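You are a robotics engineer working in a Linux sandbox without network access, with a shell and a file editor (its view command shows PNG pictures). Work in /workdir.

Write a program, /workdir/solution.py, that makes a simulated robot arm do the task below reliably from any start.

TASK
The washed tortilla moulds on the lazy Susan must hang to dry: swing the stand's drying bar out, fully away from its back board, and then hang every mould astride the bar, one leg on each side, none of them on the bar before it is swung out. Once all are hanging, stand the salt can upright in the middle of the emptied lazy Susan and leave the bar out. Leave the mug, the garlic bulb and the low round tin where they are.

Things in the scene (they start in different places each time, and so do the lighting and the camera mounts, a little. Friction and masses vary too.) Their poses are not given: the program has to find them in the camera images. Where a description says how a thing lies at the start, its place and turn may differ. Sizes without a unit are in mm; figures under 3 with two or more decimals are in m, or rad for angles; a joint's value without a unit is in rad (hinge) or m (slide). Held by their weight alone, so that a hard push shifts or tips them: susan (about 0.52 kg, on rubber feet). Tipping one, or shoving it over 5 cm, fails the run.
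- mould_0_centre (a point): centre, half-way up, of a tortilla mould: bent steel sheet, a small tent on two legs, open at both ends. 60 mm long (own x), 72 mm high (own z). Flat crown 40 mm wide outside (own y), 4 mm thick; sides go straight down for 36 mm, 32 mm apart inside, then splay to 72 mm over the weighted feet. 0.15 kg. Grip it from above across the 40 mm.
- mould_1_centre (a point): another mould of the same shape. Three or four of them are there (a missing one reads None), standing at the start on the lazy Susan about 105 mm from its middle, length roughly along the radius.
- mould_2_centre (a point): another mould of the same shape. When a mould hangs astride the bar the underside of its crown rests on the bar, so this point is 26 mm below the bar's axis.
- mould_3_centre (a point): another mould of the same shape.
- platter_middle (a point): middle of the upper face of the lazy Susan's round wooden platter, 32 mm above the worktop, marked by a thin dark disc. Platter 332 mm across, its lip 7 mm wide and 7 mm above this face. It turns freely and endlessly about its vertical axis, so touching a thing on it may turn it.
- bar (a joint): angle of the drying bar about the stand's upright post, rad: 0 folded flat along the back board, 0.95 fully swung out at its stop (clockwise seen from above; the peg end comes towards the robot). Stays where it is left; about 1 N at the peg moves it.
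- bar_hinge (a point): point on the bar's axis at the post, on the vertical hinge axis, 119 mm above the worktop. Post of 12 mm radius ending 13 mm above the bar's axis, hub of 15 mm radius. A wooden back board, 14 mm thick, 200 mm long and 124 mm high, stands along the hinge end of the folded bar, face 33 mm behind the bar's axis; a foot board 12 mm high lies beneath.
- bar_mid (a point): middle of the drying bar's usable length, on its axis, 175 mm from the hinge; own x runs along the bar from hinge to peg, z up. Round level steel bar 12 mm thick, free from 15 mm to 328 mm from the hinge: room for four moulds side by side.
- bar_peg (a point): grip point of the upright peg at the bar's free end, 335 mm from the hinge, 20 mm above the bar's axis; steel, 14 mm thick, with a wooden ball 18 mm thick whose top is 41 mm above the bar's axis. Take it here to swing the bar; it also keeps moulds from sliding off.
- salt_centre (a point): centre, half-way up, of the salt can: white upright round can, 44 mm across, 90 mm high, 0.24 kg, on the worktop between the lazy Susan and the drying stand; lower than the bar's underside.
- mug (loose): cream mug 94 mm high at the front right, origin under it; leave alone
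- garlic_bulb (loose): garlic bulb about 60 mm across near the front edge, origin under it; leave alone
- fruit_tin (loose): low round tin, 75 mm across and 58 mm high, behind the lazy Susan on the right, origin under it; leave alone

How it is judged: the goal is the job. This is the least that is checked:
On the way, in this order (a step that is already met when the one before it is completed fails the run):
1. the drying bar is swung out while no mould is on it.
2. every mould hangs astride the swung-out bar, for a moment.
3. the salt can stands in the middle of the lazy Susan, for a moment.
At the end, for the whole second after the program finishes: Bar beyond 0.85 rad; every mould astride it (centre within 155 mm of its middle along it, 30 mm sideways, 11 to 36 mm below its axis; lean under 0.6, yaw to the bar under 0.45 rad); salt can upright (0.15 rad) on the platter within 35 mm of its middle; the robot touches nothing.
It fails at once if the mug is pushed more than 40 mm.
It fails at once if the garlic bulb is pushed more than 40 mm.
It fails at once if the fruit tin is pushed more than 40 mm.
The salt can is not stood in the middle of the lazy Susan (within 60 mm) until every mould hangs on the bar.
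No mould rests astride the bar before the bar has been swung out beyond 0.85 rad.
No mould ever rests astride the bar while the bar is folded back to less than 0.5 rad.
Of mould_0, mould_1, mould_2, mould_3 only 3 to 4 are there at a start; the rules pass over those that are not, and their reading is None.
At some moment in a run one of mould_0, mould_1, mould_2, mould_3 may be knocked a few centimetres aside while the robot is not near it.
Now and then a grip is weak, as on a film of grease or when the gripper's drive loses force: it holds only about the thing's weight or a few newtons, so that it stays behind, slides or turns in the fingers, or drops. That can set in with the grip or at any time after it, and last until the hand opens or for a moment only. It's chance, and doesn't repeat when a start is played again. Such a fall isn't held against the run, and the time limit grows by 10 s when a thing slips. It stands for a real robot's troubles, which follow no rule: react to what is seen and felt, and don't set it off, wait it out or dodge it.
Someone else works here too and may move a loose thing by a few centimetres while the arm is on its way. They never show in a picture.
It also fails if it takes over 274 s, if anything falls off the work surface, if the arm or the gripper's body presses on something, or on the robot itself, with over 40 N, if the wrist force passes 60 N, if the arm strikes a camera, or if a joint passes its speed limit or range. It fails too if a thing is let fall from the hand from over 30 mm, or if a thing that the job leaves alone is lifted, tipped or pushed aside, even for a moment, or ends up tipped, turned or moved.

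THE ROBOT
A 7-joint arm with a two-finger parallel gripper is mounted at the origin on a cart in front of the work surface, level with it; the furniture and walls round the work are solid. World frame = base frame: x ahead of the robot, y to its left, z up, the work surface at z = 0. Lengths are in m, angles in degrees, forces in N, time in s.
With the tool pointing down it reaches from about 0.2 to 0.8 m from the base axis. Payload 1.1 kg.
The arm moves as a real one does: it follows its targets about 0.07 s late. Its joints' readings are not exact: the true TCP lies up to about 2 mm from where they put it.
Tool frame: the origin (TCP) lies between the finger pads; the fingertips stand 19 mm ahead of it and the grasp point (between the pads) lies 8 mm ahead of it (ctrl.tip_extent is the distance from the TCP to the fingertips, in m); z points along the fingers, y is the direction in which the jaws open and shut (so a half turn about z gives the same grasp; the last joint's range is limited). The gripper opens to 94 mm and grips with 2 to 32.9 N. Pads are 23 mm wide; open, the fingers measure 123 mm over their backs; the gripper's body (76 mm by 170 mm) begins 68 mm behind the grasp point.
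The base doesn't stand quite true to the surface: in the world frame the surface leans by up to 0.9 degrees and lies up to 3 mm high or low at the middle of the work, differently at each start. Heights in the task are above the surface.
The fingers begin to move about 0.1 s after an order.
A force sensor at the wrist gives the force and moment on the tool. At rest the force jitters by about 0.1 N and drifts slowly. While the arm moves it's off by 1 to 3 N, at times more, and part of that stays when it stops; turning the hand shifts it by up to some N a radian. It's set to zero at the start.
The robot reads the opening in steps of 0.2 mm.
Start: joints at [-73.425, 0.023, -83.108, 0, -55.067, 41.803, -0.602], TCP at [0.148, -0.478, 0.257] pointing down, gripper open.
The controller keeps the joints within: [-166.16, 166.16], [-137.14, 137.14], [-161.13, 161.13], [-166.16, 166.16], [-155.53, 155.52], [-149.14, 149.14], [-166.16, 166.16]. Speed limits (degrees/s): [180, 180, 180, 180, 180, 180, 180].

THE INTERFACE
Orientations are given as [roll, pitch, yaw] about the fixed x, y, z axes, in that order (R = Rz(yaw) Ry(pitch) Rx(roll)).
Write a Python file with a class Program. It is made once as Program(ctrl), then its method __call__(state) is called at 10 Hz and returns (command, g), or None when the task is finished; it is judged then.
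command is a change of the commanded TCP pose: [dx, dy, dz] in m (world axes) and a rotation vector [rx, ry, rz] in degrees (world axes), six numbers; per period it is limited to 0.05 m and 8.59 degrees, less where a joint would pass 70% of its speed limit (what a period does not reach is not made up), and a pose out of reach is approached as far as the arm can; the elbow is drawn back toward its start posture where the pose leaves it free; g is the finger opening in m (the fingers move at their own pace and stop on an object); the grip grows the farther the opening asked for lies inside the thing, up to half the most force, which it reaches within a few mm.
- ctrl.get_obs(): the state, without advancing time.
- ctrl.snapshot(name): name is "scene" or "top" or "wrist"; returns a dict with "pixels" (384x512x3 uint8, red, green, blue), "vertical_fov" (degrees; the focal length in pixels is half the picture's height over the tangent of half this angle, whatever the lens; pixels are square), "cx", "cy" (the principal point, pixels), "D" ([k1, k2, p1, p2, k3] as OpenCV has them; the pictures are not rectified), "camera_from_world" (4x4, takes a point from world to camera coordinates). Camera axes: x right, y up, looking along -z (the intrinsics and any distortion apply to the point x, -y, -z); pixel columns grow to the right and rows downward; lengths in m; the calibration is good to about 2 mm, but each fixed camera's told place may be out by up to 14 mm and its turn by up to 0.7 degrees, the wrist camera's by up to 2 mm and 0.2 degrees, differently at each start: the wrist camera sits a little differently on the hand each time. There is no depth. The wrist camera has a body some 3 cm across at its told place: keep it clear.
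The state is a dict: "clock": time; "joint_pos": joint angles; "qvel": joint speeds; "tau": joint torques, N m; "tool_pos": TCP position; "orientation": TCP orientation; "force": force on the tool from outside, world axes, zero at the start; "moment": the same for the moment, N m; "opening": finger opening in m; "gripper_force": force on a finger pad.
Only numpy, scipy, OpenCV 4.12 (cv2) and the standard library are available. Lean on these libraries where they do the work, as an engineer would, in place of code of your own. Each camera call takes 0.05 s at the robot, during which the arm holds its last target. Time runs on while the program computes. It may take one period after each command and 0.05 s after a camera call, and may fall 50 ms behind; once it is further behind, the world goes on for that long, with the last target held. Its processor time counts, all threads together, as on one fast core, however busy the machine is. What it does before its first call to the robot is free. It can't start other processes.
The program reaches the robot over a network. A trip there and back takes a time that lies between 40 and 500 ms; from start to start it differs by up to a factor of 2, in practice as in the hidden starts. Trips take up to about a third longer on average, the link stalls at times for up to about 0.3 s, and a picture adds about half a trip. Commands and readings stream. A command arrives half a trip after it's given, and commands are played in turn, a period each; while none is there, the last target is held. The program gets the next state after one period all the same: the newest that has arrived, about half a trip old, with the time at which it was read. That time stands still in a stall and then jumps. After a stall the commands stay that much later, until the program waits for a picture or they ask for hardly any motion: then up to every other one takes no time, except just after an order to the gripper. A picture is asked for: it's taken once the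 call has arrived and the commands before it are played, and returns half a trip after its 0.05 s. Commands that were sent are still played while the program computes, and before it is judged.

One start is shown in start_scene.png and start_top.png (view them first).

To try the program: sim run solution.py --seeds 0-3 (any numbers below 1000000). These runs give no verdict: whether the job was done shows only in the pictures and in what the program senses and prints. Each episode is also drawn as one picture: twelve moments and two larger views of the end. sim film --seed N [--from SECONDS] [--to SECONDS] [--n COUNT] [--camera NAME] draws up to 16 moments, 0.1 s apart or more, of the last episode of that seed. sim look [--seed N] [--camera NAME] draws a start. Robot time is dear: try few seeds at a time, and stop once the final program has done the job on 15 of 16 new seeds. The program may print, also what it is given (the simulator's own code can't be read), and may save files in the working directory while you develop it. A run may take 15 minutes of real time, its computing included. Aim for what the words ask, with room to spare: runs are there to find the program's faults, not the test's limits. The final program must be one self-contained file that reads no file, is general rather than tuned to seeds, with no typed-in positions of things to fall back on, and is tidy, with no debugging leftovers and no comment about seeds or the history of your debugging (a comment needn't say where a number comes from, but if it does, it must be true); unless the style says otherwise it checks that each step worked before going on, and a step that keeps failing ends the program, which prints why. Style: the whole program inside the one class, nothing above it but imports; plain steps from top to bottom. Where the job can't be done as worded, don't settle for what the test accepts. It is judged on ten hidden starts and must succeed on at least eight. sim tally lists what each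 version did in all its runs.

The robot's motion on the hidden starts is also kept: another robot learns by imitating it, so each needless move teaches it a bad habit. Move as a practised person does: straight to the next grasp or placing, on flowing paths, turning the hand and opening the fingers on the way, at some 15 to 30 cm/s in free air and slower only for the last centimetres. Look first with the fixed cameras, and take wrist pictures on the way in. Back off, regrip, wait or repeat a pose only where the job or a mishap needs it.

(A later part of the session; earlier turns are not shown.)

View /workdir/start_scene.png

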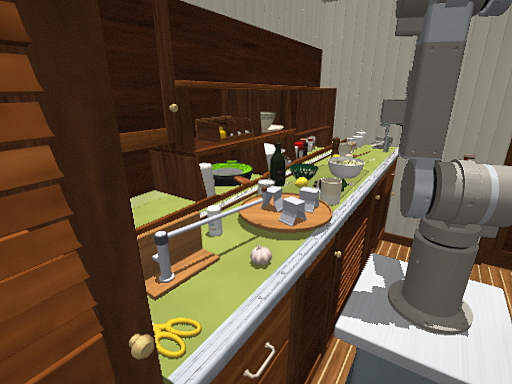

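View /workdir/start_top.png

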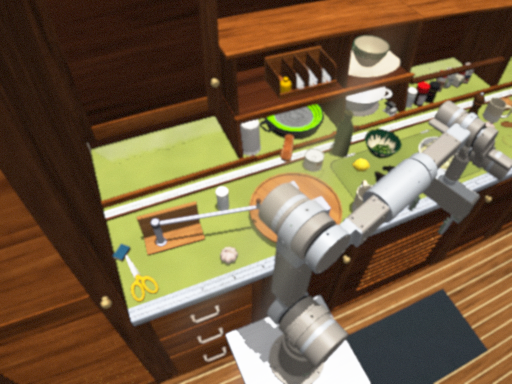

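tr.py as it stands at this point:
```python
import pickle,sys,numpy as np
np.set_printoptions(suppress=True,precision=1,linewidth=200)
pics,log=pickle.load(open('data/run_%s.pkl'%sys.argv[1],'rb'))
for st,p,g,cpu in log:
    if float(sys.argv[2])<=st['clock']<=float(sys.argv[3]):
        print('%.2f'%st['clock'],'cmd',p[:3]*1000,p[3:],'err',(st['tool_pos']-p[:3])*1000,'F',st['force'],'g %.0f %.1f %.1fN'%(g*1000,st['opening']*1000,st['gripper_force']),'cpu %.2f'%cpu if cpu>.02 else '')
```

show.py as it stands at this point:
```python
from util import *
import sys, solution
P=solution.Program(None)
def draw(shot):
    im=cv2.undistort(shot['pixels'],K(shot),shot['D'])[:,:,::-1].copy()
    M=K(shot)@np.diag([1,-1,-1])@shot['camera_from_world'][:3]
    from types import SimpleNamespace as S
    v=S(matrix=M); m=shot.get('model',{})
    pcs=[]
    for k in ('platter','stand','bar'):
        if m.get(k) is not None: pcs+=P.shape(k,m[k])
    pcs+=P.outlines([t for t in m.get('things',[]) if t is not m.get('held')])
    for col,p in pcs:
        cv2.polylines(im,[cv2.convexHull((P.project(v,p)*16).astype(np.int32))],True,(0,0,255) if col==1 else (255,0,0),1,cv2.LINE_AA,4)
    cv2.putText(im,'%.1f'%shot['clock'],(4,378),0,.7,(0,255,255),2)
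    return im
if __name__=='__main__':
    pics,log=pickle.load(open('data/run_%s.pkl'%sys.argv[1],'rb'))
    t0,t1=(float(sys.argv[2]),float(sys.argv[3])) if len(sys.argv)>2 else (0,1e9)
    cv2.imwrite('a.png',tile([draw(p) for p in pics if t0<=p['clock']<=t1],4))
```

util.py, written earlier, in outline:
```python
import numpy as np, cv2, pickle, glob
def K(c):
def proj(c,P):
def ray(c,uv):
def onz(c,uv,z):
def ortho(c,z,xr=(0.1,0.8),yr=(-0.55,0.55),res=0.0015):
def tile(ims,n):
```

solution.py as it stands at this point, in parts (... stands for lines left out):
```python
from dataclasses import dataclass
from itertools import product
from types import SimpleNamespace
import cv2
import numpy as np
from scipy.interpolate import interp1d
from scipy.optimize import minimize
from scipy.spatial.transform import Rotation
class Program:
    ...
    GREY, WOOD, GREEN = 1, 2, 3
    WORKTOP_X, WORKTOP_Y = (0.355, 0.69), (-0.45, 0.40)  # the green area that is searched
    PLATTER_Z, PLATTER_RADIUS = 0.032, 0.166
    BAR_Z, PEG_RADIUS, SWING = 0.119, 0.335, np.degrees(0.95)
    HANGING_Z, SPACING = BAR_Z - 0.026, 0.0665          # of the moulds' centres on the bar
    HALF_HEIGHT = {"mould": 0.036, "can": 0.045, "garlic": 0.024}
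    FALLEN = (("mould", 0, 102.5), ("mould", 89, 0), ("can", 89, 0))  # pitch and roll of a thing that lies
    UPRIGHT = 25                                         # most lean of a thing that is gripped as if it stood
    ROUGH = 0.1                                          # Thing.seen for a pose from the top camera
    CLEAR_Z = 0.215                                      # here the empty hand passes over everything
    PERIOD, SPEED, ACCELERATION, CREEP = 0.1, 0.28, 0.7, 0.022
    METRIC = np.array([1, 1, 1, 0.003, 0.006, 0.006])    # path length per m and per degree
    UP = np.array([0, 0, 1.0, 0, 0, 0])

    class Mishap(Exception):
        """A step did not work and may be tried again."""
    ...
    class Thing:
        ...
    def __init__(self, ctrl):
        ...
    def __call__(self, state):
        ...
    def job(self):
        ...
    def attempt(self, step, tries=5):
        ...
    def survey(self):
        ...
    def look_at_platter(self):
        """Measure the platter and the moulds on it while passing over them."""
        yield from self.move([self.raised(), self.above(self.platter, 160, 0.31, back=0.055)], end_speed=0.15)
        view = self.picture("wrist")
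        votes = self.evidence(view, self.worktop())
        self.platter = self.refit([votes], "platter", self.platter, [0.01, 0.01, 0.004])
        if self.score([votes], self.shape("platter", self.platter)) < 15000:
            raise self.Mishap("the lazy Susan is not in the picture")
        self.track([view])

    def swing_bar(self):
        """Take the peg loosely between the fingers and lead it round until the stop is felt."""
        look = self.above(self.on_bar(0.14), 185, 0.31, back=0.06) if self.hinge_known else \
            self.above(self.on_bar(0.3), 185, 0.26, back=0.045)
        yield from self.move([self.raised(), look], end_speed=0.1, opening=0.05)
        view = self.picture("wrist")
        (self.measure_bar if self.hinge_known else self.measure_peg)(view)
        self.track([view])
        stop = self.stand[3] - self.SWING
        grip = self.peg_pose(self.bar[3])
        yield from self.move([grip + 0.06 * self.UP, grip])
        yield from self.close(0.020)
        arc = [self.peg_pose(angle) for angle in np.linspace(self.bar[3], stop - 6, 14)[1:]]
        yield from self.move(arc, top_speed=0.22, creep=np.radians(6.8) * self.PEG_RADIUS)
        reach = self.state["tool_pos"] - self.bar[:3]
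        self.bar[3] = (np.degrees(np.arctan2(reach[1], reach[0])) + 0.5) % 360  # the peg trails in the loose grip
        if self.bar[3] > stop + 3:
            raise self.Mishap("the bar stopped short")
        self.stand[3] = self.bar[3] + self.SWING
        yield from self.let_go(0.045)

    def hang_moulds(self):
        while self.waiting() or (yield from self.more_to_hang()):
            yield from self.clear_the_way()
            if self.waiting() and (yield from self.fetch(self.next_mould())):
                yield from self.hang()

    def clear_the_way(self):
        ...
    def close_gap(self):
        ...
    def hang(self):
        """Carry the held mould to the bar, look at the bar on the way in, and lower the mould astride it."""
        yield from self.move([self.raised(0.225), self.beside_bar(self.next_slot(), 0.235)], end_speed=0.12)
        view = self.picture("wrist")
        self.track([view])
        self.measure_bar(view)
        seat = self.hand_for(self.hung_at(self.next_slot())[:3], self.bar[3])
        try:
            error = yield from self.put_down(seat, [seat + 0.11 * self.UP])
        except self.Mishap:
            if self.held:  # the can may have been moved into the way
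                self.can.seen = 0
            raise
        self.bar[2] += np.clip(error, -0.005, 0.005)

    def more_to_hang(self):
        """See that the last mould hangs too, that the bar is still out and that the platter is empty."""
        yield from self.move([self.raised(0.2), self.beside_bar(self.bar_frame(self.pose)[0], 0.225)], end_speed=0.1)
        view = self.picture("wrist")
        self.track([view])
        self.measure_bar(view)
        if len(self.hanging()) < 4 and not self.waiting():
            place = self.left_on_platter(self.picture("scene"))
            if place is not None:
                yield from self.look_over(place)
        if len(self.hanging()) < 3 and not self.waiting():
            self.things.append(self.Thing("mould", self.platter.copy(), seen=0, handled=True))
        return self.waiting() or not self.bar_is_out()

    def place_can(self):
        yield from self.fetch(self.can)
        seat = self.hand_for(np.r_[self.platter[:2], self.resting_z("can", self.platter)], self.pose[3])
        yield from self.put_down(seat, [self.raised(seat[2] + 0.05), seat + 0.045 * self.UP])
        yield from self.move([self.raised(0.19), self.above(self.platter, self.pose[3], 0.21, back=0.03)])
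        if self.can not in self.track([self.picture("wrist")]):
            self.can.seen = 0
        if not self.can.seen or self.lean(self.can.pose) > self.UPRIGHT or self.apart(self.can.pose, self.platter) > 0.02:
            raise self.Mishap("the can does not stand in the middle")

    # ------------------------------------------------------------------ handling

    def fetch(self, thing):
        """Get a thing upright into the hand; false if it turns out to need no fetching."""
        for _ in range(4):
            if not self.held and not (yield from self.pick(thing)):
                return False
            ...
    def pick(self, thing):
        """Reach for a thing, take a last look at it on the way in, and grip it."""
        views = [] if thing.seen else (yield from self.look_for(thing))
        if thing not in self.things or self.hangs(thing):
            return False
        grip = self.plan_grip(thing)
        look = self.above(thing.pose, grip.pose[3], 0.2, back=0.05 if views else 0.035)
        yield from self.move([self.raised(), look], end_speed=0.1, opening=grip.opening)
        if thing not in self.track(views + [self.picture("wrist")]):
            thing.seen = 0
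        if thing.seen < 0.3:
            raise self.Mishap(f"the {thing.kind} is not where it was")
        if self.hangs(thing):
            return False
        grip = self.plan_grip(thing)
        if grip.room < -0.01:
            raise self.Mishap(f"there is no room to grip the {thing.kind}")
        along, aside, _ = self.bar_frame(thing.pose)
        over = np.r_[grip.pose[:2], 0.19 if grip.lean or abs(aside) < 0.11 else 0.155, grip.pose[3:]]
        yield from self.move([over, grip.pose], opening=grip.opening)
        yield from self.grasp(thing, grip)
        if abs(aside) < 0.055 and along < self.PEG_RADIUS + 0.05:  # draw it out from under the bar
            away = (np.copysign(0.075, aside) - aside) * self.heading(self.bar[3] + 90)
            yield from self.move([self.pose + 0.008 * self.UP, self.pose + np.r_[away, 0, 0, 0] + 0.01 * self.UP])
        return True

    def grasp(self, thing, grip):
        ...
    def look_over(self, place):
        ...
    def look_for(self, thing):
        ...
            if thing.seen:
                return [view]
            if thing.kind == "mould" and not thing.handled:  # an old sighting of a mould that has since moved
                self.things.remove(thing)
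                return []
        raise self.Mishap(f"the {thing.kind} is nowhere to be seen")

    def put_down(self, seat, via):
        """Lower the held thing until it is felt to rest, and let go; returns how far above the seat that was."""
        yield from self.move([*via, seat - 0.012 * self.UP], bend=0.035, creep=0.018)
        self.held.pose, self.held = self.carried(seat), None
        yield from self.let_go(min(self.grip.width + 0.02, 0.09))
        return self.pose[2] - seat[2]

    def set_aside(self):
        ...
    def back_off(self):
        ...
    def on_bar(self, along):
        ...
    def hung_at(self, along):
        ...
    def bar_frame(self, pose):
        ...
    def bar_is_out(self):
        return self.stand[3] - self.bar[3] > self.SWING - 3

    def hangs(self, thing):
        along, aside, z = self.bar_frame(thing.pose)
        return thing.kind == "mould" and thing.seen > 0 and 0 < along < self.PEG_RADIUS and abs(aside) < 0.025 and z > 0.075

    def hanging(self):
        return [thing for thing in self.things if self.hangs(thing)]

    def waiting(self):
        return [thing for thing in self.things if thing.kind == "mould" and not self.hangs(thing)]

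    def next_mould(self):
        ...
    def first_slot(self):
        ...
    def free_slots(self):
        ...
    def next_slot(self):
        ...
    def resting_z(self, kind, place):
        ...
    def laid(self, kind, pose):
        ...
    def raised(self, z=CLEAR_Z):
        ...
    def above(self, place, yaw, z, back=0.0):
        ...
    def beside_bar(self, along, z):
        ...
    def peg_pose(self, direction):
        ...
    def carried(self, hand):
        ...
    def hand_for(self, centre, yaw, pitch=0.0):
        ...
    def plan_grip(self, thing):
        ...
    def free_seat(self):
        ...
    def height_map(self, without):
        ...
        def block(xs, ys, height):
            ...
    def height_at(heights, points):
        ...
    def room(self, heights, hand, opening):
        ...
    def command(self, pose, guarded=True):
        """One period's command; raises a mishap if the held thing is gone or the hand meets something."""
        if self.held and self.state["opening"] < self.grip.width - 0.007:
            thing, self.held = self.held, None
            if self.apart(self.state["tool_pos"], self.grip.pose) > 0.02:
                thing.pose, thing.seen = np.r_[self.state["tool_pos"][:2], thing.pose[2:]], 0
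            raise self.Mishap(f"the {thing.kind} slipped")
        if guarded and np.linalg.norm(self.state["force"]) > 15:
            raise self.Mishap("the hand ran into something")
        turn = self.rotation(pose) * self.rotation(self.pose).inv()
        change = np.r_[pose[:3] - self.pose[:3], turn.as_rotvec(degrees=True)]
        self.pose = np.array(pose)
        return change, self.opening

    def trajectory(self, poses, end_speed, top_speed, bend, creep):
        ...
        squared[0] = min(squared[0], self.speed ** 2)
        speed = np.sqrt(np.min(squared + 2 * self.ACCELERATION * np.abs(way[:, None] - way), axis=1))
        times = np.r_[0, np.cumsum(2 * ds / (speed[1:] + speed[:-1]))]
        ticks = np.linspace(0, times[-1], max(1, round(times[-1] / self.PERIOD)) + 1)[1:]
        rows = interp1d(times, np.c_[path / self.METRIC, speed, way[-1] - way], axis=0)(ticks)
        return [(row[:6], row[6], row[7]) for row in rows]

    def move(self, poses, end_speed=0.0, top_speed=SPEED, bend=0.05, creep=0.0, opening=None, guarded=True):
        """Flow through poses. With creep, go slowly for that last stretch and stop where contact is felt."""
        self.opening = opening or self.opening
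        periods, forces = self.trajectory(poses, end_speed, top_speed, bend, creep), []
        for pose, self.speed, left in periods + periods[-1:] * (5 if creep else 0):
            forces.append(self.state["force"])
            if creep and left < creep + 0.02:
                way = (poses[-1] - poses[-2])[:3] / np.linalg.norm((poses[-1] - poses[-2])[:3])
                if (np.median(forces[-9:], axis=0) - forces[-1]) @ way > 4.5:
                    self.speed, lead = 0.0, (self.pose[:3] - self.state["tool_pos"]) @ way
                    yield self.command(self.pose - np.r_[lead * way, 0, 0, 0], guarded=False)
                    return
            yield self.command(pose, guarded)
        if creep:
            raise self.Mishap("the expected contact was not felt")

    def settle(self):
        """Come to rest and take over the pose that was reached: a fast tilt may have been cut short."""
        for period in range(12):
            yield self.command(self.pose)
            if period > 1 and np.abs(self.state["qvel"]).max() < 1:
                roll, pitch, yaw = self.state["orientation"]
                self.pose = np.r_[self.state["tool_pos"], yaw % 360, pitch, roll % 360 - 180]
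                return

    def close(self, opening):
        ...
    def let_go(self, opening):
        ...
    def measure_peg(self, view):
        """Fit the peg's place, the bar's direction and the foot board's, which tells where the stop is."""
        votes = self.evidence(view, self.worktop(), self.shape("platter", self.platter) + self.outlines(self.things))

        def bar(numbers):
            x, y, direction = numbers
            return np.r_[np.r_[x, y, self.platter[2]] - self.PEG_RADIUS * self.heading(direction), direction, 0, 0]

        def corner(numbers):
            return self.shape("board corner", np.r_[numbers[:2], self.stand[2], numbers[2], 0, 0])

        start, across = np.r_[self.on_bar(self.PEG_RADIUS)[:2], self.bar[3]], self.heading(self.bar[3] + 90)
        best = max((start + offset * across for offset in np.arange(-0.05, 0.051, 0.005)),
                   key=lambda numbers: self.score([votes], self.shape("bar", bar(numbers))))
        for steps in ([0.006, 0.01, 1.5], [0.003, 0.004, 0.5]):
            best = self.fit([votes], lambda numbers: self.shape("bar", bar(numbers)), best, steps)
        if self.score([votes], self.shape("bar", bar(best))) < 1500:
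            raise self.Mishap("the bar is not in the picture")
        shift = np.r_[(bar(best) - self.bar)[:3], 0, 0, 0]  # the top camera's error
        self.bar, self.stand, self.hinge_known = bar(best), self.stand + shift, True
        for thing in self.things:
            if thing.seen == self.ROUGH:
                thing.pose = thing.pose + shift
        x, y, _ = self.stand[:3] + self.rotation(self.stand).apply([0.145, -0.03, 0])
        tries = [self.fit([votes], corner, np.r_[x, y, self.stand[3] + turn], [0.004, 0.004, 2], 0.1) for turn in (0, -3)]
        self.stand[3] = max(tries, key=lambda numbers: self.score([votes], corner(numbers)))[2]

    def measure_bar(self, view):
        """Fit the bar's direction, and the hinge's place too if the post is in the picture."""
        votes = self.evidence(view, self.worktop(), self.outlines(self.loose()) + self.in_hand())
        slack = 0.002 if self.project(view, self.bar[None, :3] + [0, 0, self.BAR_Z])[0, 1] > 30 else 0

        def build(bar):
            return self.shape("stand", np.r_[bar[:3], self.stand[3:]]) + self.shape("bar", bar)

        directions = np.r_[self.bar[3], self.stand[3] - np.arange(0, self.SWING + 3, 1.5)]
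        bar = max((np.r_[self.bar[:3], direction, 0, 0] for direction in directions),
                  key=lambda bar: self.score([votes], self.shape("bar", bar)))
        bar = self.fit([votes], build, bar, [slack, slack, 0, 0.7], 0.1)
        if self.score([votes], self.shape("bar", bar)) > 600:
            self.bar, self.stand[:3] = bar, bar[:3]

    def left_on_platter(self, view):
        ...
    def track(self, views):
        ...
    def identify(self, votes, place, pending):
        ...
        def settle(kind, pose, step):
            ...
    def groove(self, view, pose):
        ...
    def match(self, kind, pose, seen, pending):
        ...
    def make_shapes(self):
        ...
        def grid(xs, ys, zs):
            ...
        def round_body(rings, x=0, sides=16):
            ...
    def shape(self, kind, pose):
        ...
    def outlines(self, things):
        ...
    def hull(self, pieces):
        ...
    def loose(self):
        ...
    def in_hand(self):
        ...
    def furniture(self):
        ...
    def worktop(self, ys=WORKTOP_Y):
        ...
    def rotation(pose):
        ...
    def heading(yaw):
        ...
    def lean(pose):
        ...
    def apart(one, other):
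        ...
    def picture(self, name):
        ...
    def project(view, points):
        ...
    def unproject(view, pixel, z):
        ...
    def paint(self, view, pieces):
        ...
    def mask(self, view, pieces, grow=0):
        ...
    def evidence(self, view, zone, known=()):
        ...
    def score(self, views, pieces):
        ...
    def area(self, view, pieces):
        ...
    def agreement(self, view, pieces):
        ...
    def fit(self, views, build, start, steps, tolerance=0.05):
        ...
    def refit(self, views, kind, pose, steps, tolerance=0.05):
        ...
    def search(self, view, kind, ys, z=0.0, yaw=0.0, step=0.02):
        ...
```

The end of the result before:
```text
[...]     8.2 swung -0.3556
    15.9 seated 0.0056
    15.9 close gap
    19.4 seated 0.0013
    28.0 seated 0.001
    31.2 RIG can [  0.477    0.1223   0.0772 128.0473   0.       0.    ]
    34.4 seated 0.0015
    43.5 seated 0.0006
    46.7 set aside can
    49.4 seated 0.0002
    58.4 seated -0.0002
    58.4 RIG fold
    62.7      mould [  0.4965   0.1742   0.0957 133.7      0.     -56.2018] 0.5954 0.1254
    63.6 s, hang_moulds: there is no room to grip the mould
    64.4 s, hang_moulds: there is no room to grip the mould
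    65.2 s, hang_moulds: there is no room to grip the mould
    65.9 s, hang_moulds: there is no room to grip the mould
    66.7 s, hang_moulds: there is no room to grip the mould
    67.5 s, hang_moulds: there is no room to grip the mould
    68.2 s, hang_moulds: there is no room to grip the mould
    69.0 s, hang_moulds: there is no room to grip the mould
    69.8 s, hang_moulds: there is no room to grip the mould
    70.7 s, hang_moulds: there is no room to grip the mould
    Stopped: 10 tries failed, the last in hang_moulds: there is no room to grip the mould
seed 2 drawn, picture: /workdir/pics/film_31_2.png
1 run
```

```bash
cd /workdir; ls; python3 tr.py 1 11 17.2 | cut -c1-150; sim film --seed 1 --from 11 --to 17 --n 12 --camera scene; python3 show.py 2 55 66
```

View /workdir/a.png

```text
a.png
a0.png
a1.png
a2.png
b.png
b0.png
b1.png
b2.png
c.png
data
dev.py
drop.txt
gap.txt
go.sh
out.txt
pics
probe.py
show.py
solution.py
start_scene.png
start_top.png
survey.py
t1.py
t2.py
t3.py
t4.py
t5.py
topple.txt
tr.py
util.py
v3.py
wrap.txt
11.01 cmd [ 460.5 -150.1  127.8] [224.4 -46.    0. ] err [-1.1 -2.3 37.5] F [-0.4  1.5 -0.9] g 86 85.9 0.0N 
11.11 cmd [ 460.5 -150.1  115.6] [224.4 -46.    0. ] err [ 1.6 -1.8 33.8] F [-0.1  1.5 -0.2] g 86 85.9 0.0N 
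11.21 cmd [ 460.5 -150.1  106.8] [224.4 -46.    0. ] err [ 1.5 -2.2 26.2] F [-0.   1.6 -0.4] g 86 85.9 0.0N 
11.31 cmd [ 460.5 -150.1  101.6] [224.4 -46.    0. ] err [ 0.8 -2.6 18.3] F [-0.2  3.  -0.6] g 86 85.9 0.0N 
11.41 cmd [ 460.5 -150.1   99.9] [224.4 -46.    0. ] err [ 0.6 -2.3 10.4] F [ 0.7  1.9 -2.2] g 86 85.9 0.0N 
11.51 cmd [ 460.5 -150.1   99.9] [224.4 -46.    0. ] err [ 0.3 -1.3  4. ] F [ 0.6  1.1 -1.6] g 50 85.9 0.0N 
11.61 cmd [ 460.5 -150.1   99.9] [224.4 -46.    0. ] err [ 0.2 -0.9  1.5] F [-0.1  1.8 -1.1] g 50 85.9 0.0N 
11.71 cmd [ 460.5 -150.1   99.9] [224.4 -46.    0. ] err [ 0.3 -0.7  1.2] F [ 0.2  1.5 -1. ] g 50 81.6 0.0N 
11.81 cmd [ 460.5 -150.1   99.9] [224.4 -46.    0. ] err [ 0.4 -0.5  1.1] F [ 0.1  1.7 -1. ] g 50 64.0 0.0N 
11.91 cmd [ 460.5 -150.1  103.8] [224.4 -46.    0. ] err [ 0.4 -0.5 -2.9] F [-0.1  1.9  0.1] g 50 59.6 16.5N 
12.01 cmd [ 460.5 -150.1  114. ] [224.4 -46.    0. ] err [  0.4  -0.5 -13. ] F [ 0.   1.7 -0. ] g 50 59.6 16.5N 
12.11 cmd [ 460.5 -150.1  131.5] [224.4 -46.    0. ] err [  0.4  -0.5 -30.5] F [ 0.5  1.4 -0.6] g 50 59.6 16.4N 
12.21 cmd [ 460.5 -150.1  156.1] [224.4 -46.    0. ] err [ -2.6  -0.1 -50.2] F [ 0.   2.  -2.7] g 50 59.6 16.4N 
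12.31 cmd [ 460.5 -150.1  184.1] [224.4 -46.    0. ] err [ -3.8   1.5 -61.5] F [ 0.7  1.9 -3.7] g 50 59.6 16.4N 
12.41 cmd [ 460.5 -150.   208.1] [223.9 -45.5   0. ] err [ -1.7   1.1 -58.5] F [-0.4  1.2 -0.9] g 50 59.6 16.4N 
12.51 cmd [ 460.3 -149.7  221.6] [221.6 -43.5   0. ] err [ -0.   -0.1 -41.5] F [-1.3  2.4  1.3] g 50 59.6 16.4N 
12.61 cmd [ 460.1 -149.   225. ] [217.7 -40.1   0. ] err [  1.2   0.1 -18.6] F [-0.3  2.1 -1.1] g 50 59.6 16.4N 
12.71 cmd [ 459.8 -148.2  225. ] [213. -36.   0.] err [ 3.   0.6 -2. ] F [-0.3  1.1  0.8] g 50 59.6 16.4N 
12.81 cmd [ 459.5 -147.4  225. ] [208.4 -31.9   0. ] err [3.  1.5 2.3] F [ 0.8  2.1 -2. ] g 50 59.6 16.4N 
12.91 cmd [ 459.2 -146.6  225. ] [203.8 -27.9   0. ] err [1.2 1.6 2.7] F [ 1.5  1.6 -1.7] g 50 59.6 16.4N 
13.01 cmd [ 459.  -145.8  225. ] [199.2 -23.8   0. ] err [1.  1.2 3.3] F [-0.   0.2 -1.3] g 50 59.6 16.4N 
13.11 cmd [ 458.7 -145.   225. ] [194.6 -19.7   0. ] err [2.4 0.7 6. ] F [ 0.3  2.7 -0.8] g 50 59.6 16.4N 
13.21 cmd [ 458.4 -144.2  225. ] [190.  -15.7   0. ] err [2.6 0.4 6.5] F [ 1.   1.7 -0.4] g 50 59.6 16.4N 
13.31 cmd [ 458.1 -143.4  225. ] [185.4 -11.6   0. ] err [2.3 0.3 6.4] F [ 1.4  2.3 -1.9] g 50 59.6 16.4N 
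13.41 cmd [ 457.8 -142.6  225. ] [180.7  -7.5   0. ] err [2.2 0.1 6.4] F [ 0.3  0.6 -2.1] g 50 59.6 16.4N 
13.51 cmd [ 457.5 -141.8  225. ] [176.1  -3.5   0. ] err [ 2.  -0.1  6.5] F [ 0.3  1.1 -1.3] g 50 59.6 16.4N 
13.61 cmd [ 457.3 -141.   225. ] [171.5   0.6   0. ] err [ 1.8 -0.3  6.5] F [ 0.5  0.1 -1.6] g 50 59.6 16.4N 
13.71 cmd [ 457.  -140.2  225. ] [166.9   4.7   0. ] err [ 1.7 -0.4  6.5] F [ 0.  1. -2.] g 50 59.6 16.4N 
13.81 cmd [ 456.7 -139.4  225. ] [162.3   8.7   0. ] err [ 1.5 -0.5  6.6] F [ 1.3 -0.1 -1.8] g 50 59.6 16.4N 
13.91 cmd [ 456.4 -138.6  225. ] [157.7  12.8   0. ] err [ 1.3 -0.7  6.6] F [ 0.6  0.5 -1.6] g 50 59.6 16.4N 
14.01 cmd [ 456.1 -137.8  225. ] [153.1  16.9   0. ] err [ 1.  -1.3  6.7] F [ 0.8 -0.2 -1.3] g 50 59.6 16.4N 
14.11 cmd [ 455.9 -137.   225. ] [148.5  20.9   0. ] err [ 0.4 -2.5  6.7] F [ 0.6  0.3 -0.9] g 50 59.6 16.4N 
14.21 cmd [ 455.6 -136.2  225. ] [143.8  25.    0. ] err [-0.1 -3.5  6.7] F [ 0.3  0.4 -0. ] g 50 59.6 16.4N 
14.31 cmd [ 455.3 -135.5  225. ] [139.2  29.1   0. ] err [-0.5 -4.   6.6] F [ 0.1  0.4 -1.1] g 50 59.6 16.4N 
14.41 cmd [ 455.  -134.7  225. ] [134.6  33.1   0. ] err [-1.  -4.6  6.5] F [ 0.   1.4 -0.6] g 50 59.6 16.4N 
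14.51 cmd [ 454.7 -133.9  225. ] [130.   37.2   0. ] err [-1.5 -5.1  6.4] F [-0.1  1.7 -1.9] g 50 59.6 16.4N 
14.61 cmd [ 454.5 -133.1  224.9] [125.4  41.2   0. ] err [-1.8 -5.6  6.4] F [ 0.5  1.3 -0.9] g 50 59.6 16.4N 
14.71 cmd [ 454.2 -132.5  218.7] [121.9  44.3   0. ] err [-0.8 -5.3 13. ] F [ 0.6  1.2 -1.2] g 50 59.6 16.4N 
14.81 cmd [ 454.1 -132.2  201.8] [120.2  45.8   0. ] err [-0.2 -4.3 32.4] F [ 0.   0.9 -0.6] g 50 59.6 16.4N 
14.91 cmd [ 454.1 -132.1  176.1] [120.  46.   0.] err [ 0.7 -2.7 54.2] F [-0.4  0.7  0.9] g 50 59.6 16.4N 
15.01 cmd [ 454.1 -132.1  151.5] [120.  46.   0.] err [ 2.  -0.9 63.6] F [0.2 0.  0.9] g 50 59.6 16.4N 
15.11 cmd [ 454.1 -132.1  130.4] [120.  46.   0.] err [ 1.6 -0.8 60.2] F [-0.4 -0.3 -0.6] g 50 59.6 16.4N 
15.21 cmd [ 454.1 -132.1  112.8] [120.  46.   0.] err [ 1.5 -0.7 52.3] F [-1.   0.  -2.9] g 50 59.6 16.4N 
15.31 cmd [ 454.1 -132.1   98.7] [120.  46.   0.] err [ 1.9 -0.4 44.5] F [-0.8  1.5 -2.8] g 50 59.6 16.4N 
15.41 cmd [ 454.1 -132.1   88.2] [120.  46.   0.] err [ 2.5 -0.  36.9] F [ 0.7  0.8 -0.6] g 50 59.6 16.4N 
15.51 cmd [ 454.1 -132.1   81.3] [120.  46.   0.] err [ 2.9  0.3 29.1] F [ 0.4  1.6 -1.4] g 50 59.6 16.4N 
15.61 cmd [ 454.1 -132.1   77.4] [120.  46.   0.] err [ 3.4  0.6 21.4] F [-0.3  0.7 -1.8] g 50 59.6 16.4N 
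15.71 cmd [ 454.1 -132.1   75.2] [120.  46.   0.] err [ 2.6  0.7 13.4] F [-0.8  0.8 -2. ] g 50 59.6 16.4N 
15.81 cmd [ 454.1 -132.1   72.9] [120.  46.   0.] err [1.4 0.5 8.8] F [ 0.1  1.1 -2.1] g 50 59.6 16.4N 
15.91 cmd [ 454.1 -132.1   70.7] [120.  46.   0.] err [1.  0.3 7.3] F [-0.4  1.  -1.4] g 50 59.6 16.4N 
16.01 cmd [ 454.1 -132.1   68.5] [120.  46.   0.] err [0.8 0.3 6.7] F [-0.2  0.3 -0.8] g 50 59.6 16.4N 
16.11 cmd [ 454.1 -132.1   66.3] [120.  46.   0.] err [0.6 0.2 6.3] F [-0.8  0.3 -0.5] g 50 59.6 16.5N 
16.21 cmd [ 454.1 -132.1   64.1] [120.  46.   0.] err [ 0.7 -0.1  6.4] F [-0.9  1.3  1.1] g 50 59.6 16.5N 
16.31 cmd [ 454.1 -132.1   61.9] [120.  46.   0.] err [ 0.7 -0.3  6.6] F [-0.7  2.   2.8] g 50 59.6 16.5N 
16.41 cmd [ 454.1 -132.1   59.7] [120.  46.   0.] err [ 0.5 -0.4  6.4] F [-0.6  0.6  2.1] g 50 59.6 16.5N 
16.51 cmd [ 454.1 -132.1   59.7] [120.  46.   0.] err [ 0.3 -0.4  3.8] F [-1.3  0.6  1.9] g 50 59.6 16.5N 
16.61 cmd [ 454.1 -132.1   59.7] [120.  46.   0.] err [ 0.2 -0.3  1.4] F [-0.6  0.9  2.2] g 50 59.6 16.5N 
16.71 cmd [ 454.1 -132.1   59.7] [120.  46.   0.] err [ 0.1 -0.3  0.6] F [-1.   0.6  2.5] g 50 59.6 16.5N 
16.81 cmd [ 454.1 -132.1   59.7] [120.  46.   0.] err [ 0.4 -0.   0.5] F [-1.2  0.8  2.6] g 50 59.6 16.5N 
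16.91 cmd [ 454.1 -132.1   59.7] [120.  46.   0.] err [0.7 0.2 0.4] F [-1.   0.6  2.4] g 50 59.6 16.5N 
17.01 cmd [ 454.1 -132.1   62.9] [120.  46.   0.] err [ 0.7  0.2 -2.8] F [-0.3  1.4  2.6] g 50 59.6 16.5N 
17.11 cmd [ 454.1 -132.1   72.6] [120.  46.   0.] err [  0.4  -0.1 -12.7] F [0.5 1.7 2.2] g 50 59.6 16.5N 
picture: /workdir/pics/part_3_1.png
```

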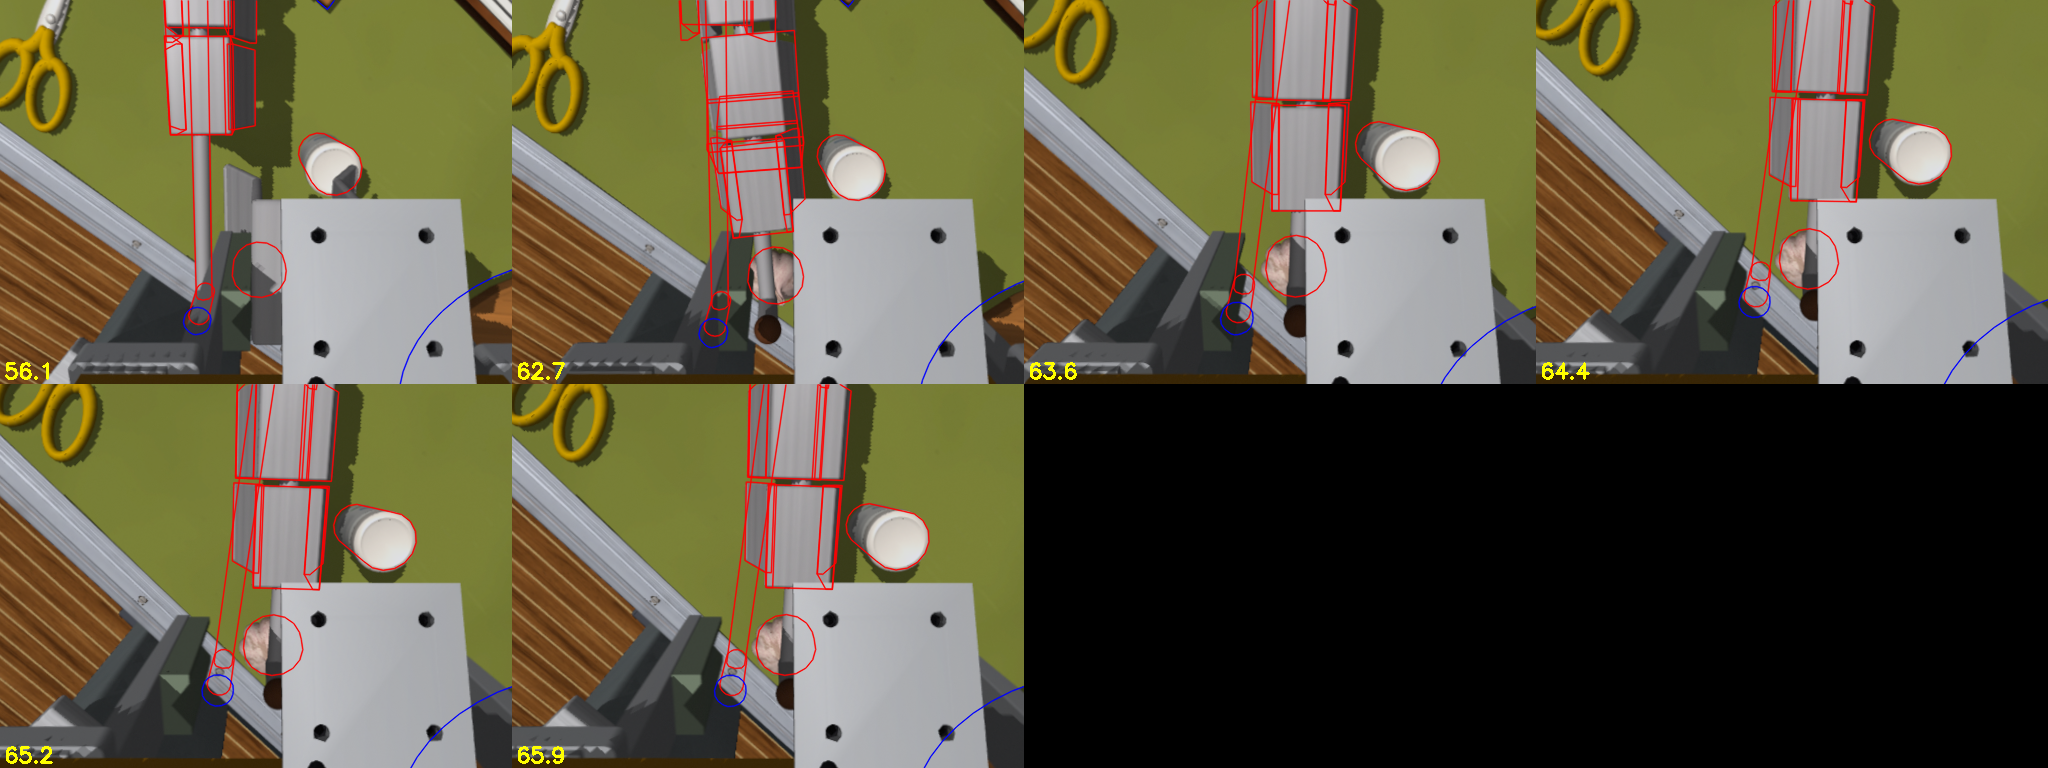

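```bash
cd /workdir; python3 - <<'E'
s=open('solution.py').read()
def between(a,b,new):
    global s
    i=s.index(a); j=s.index(b,i); s=s[:i]+new+s[j:]
def rep(a,b):
    global s
    assert s.count(a)==1,(s.count(a),a)
    s=s.replace(a,b)
rep("    CLEAR_Z = 0.215 ","    CONTACT, BUMP = 4.5, 15                              # N: an expected touch, an unexpected one\n    CLEAR_Z = 0.215 ")
between("        look = self.above(self.on_bar(0.14)","    def hang_moulds(",'''        along, z = (0.17, 0.31) if self.hinge_known else (0.3, 0.26)
        yield from self.move([self.raised(), self.above(self.on_bar(along), 185, z, back=0.045)], end_speed=0.1, opening=0.05)
        view = self.picture("wrist")
        if not (self.measure_bar(view) if self.hinge_known else self.measure_peg(view)):
            raise self.Mishap("the bar is not in the picture")
        self.track([view])
        stop, grip = self.stand[3] - self.SWING, self.peg_pose(self.bar[3])
        yield from self.move([grip + 0.06 * self.UP, grip])
        yield from self.close(0.020)
        arc = [self.peg_pose(direction) for direction in np.linspace(self.bar[3], stop - 6, 14)[1:]]
        if (yield from self.move(arc, top_speed=0.22, creep=np.radians(6.8) * self.PEG_RADIUS)) < self.CONTACT:
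            raise self.Mishap("the bar's stop was not felt")
        reach = self.state["tool_pos"] - self.bar[:3]
        direction = np.degrees(np.arctan2(reach[1], reach[0])) % 360 + 0.5  # the peg trails in the loose grip
        self.shift_bar(np.r_[self.bar[:3], direction, 0, 0])
        if not self.bar_is_out():
            raise self.Mishap("the bar stopped short")
        self.stand[3] = direction + self.SWING
        yield from self.let_go(0.045)

''')
rep('''        view = self.picture("wrist")
        self.track([view])
        self.measure_bar(view)
        seat =''','''        view = self.picture("wrist")
        if not self.measure_bar(view) or not self.bar_is_out():
            self.hinge_known, self.stand[3] = True, self.stand[3]
            raise self.Mishap("the bar is not out")
        self.track([view])
        seat =''')
rep('''            self.hinge_known, self.stand[3] = True, self.stand[3]
''','')
rep("self.put_down(seat, [seat + 0.11 * self.UP])","self.put_down(seat, [seat + 0.11 * self.UP], least_push=2)")
rep('''        yield from self.move([self.raised(0.2), self.beside_bar(self.bar_frame(self.pose)[0], 0.225)], end_speed=0.1)
        view = self.picture("wrist")
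        self.track([view])
        self.measure_bar(view)
''','''        last = max((self.bar_frame(mould.pose)[0] for mould in self.hanging()), default=0.1)
        yield from self.move([self.raised(0.2), self.beside_bar(last + 0.035, 0.225)], end_speed=0.1)
        view = self.picture("wrist")
        self.measure_bar(view)
        self.track([view])
''')
between("    def place_can(self):","    # ------------------------------------------------------------------ handling",'''    def place_can(self):
        if not (yield from self.fetch(self.can)):
            return
        seat = self.hand_for(np.r_[self.platter[:2], self.resting_z("can", self.platter)], self.pose[3])
        yield from self.put_down(seat, [self.raised(seat[2] + 0.05), seat + 0.045 * self.UP])
        yield from self.move([self.raised(0.19), self.above(self.platter, self.pose[3], 0.21, back=0.03)])
        if self.can not in self.track([self.picture("wrist")]):
            self.can.seen = 0
        if not self.in_place(self.can):
            raise self.Mishap("the can does not stand in the middle")

''')
rep("if thing not in self.things or self.hangs(thing):","if thing not in self.things or self.in_place(thing):")
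rep('''        if self.hangs(thing):
            return False
''','''        if self.in_place(thing):
            return False
''')
rep('''    def hanging(self):''','''    def in_place(self, thing):
        if thing is self.can:
            return thing.seen > 0 and self.lean(thing.pose) < 8 and self.apart(thing.pose, self.platter) < 0.015
        return self.hangs(thing)

    def hanging(self):''')
between("    def put_down(self","        self.held.pose, self.held",'''    def put_down(self, seat, via, least_push=-np.inf):
        """Lower the held thing until it rests, and let go; returns how far above the seat that was."""
        if (yield from self.move([*via, seat - 0.012 * self.UP], bend=0.035, creep=0.018)) < least_push:
            raise self.Mishap(f"the {self.held.kind} was not felt to rest")
''')
rep('''np.linalg.norm(self.state["force"]) > 15:''','''np.linalg.norm(self.state["force"]) > self.BUMP:''')
between("    def move(self","    def settle(self",'''    def move(self, poses, end_speed=0.0, top_speed=SPEED, bend=0.05, creep=0.0, opening=None, guarded=True):
        """Flow through poses. With creep, go slowly for that last stretch, stop at a contact and return its force."""
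        self.opening = opening or self.opening
        periods, pushes = self.trajectory(poses, end_speed, top_speed, bend, creep), []
        way = (poses[-1] - poses[-2])[:3] / np.linalg.norm((poses[-1] - poses[-2])[:3]) if creep else np.zeros(3)
        for pose, self.speed, left in periods + periods[-1:] * (5 if creep else 0):
            pushes.append(-self.state["force"] @ way)
            push = pushes[-1] - np.median(pushes[-9:])
            if left < creep + 0.02 and push > self.CONTACT:
                self.speed, lead = 0.0, (self.pose[:3] - self.state["tool_pos"]) @ way
                yield self.command(self.pose - np.r_[lead * way, 0, 0, 0], guarded=False)
                return push
            yield self.command(pose, guarded)
        return np.mean(pushes[-3:]) - np.median(pushes[-22:-12]) if creep else 0.0  # a thing that gives pushes softly

''')
rep('''        if self.score([votes], self.shape("bar", bar(best))) < 1500:
            raise self.Mishap("the bar is not in the picture")
''','''        if self.score([votes], self.shape("bar", bar(best))) < 1500:
            return False
''')
rep('''key=lambda numbers: self.score([votes], corner(numbers)))[2]
''','''key=lambda numbers: self.score([votes], corner(numbers)))[2]
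        return True
''')
rep('''        if self.score([votes], self.shape("bar", bar)) > 600:
            self.bar, self.stand[:3] = bar, bar[:3]
''','''        if self.score([votes], self.shape("bar", bar)) < 400:
            return False
        self.shift_bar(bar)
        return True

    def shift_bar(self, bar):
        """Take a new pose for the bar; what hangs on it goes along."""
        for mould in self.hanging():
            place = bar[:3] + self.rotation(bar).apply(self.bar_frame(mould.pose))
            mould.pose = np.r_[place, (mould.pose + bar - self.bar)[3:]]
        self.bar, self.stand[:3] = bar, bar[:3]
''')
open('solution.py','w').write(s)
w=open('wrap.txt').read()
w=w.replace("def put_down(s, *a):\n        r = yield from super().put_down(*a)","def put_down(s, *a, **k):\n        r = yield from super().put_down(*a, **k)")
w=w.replace("        super().measure_bar(v)\n        if s.VERBOSE or abs(s.stand[3] - s.bar[3] - 54.4) > 1.2: s.log('bar', s.stand[3] - s.bar[3])","        r = super().measure_bar(v)\n        if s.VERBOSE or not r or abs(s.stand[3] - s.bar[3] - 54.4) > 1.2: s.log('bar', r, s.stand[3] - s.bar[3])\n        return r")
w=w.replace("super().measure_peg(v); s._stand = s.stand[3]","r = super().measure_peg(v); s._stand = s.stand[3]; return r")
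open('wrap.txt','w').write(w)
E
grep -n "measure_bar\|measure_peg" wrap.txt
cat > replay.py <<'E'
# replay measure_bar on every recorded picture of the bar, printing how much of it supports the fit
from util import *
import solution, copy
np.set_printoptions(precision=3,suppress=True)
class C:
    def snapshot(s,n): return s.d
c=C()
for f in sorted(glob.glob('data/run_*')):
    pics,log=pickle.load(open(f,'rb')); out=[]
    for p in pics:
        b=p.get('before',{})
        if p['name']!='wrist' or not b.get('held') or b['held'].kind!='mould': continue
        P=solution.Program(c); c.d=p
        P.platter,P.stand,P.bar=b['platter'].copy(),b['stand'].copy(),b['bar'].copy()
        P.things=[P.Thing(t.kind,t.pose.copy(),t.seen) for t in b['things']]; P.held=P.things[[t is b['held'] for t in b['things']].index(True)]
        P.pose=p['pose']; from types import SimpleNamespace as S
        hand=np.r_[p['pose']]; P.in_hand=lambda: P.shape('mould',hand-[0,0,.027,0,0,0])
        v=P.picture('wrist'); votes=P.evidence(v,P.worktop(),P.outlines(P.loose())+P.in_hand()); ok=P.measure_bar(v)
        out.append((ok,P.score([votes],P.shape('bar',P.bar)),round(float(P.bar[3]-p['model']['bar'][3]),2)))
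    print(f,out)
E
python3 replay.py
```

```text
46:    def measure_bar(s, v):
47:        r = super().measure_bar(v)
57:    def measure_peg(s, v):
58:        r = super().measure_peg(v); s._stand = s.stand[3]; return r
data/run_1.pkl []
data/run_2.pkl [(True, 3650, 0.0), (True, 1837, 0.0), (True, 1494, 0.0), (True, 1463, 0.0)]
data/run_3.pkl [(True, 2179, 0.42), (True, 1759, 0.01), (True, 1487, 0.0), (True, 1296, -0.01)]
data/run_4.pkl [(True, 1952, 0.02), (True, 1839, 0.0), (True, 1485, -0.02), (True, 1237, 0.0)]
data/run_5.pkl [(True, 2240, 0.48), (True, 1831, -0.03), (True, 1512, 0.02)]
data/run_6.pkl [(True, 1847, 0.0), (True, 1799, 0.0), (True, 1705, 0.0)]
data/run_7.pkl [(True, 2232, 0.0), (True, 1957, -0.22), (True, 2034, 0.0), (True, 1400, 0.0)]
data/run_8.pkl [(True, 1976, 0.0), (True, 1831, 0.0), (True, 1517, 0.0)]
```

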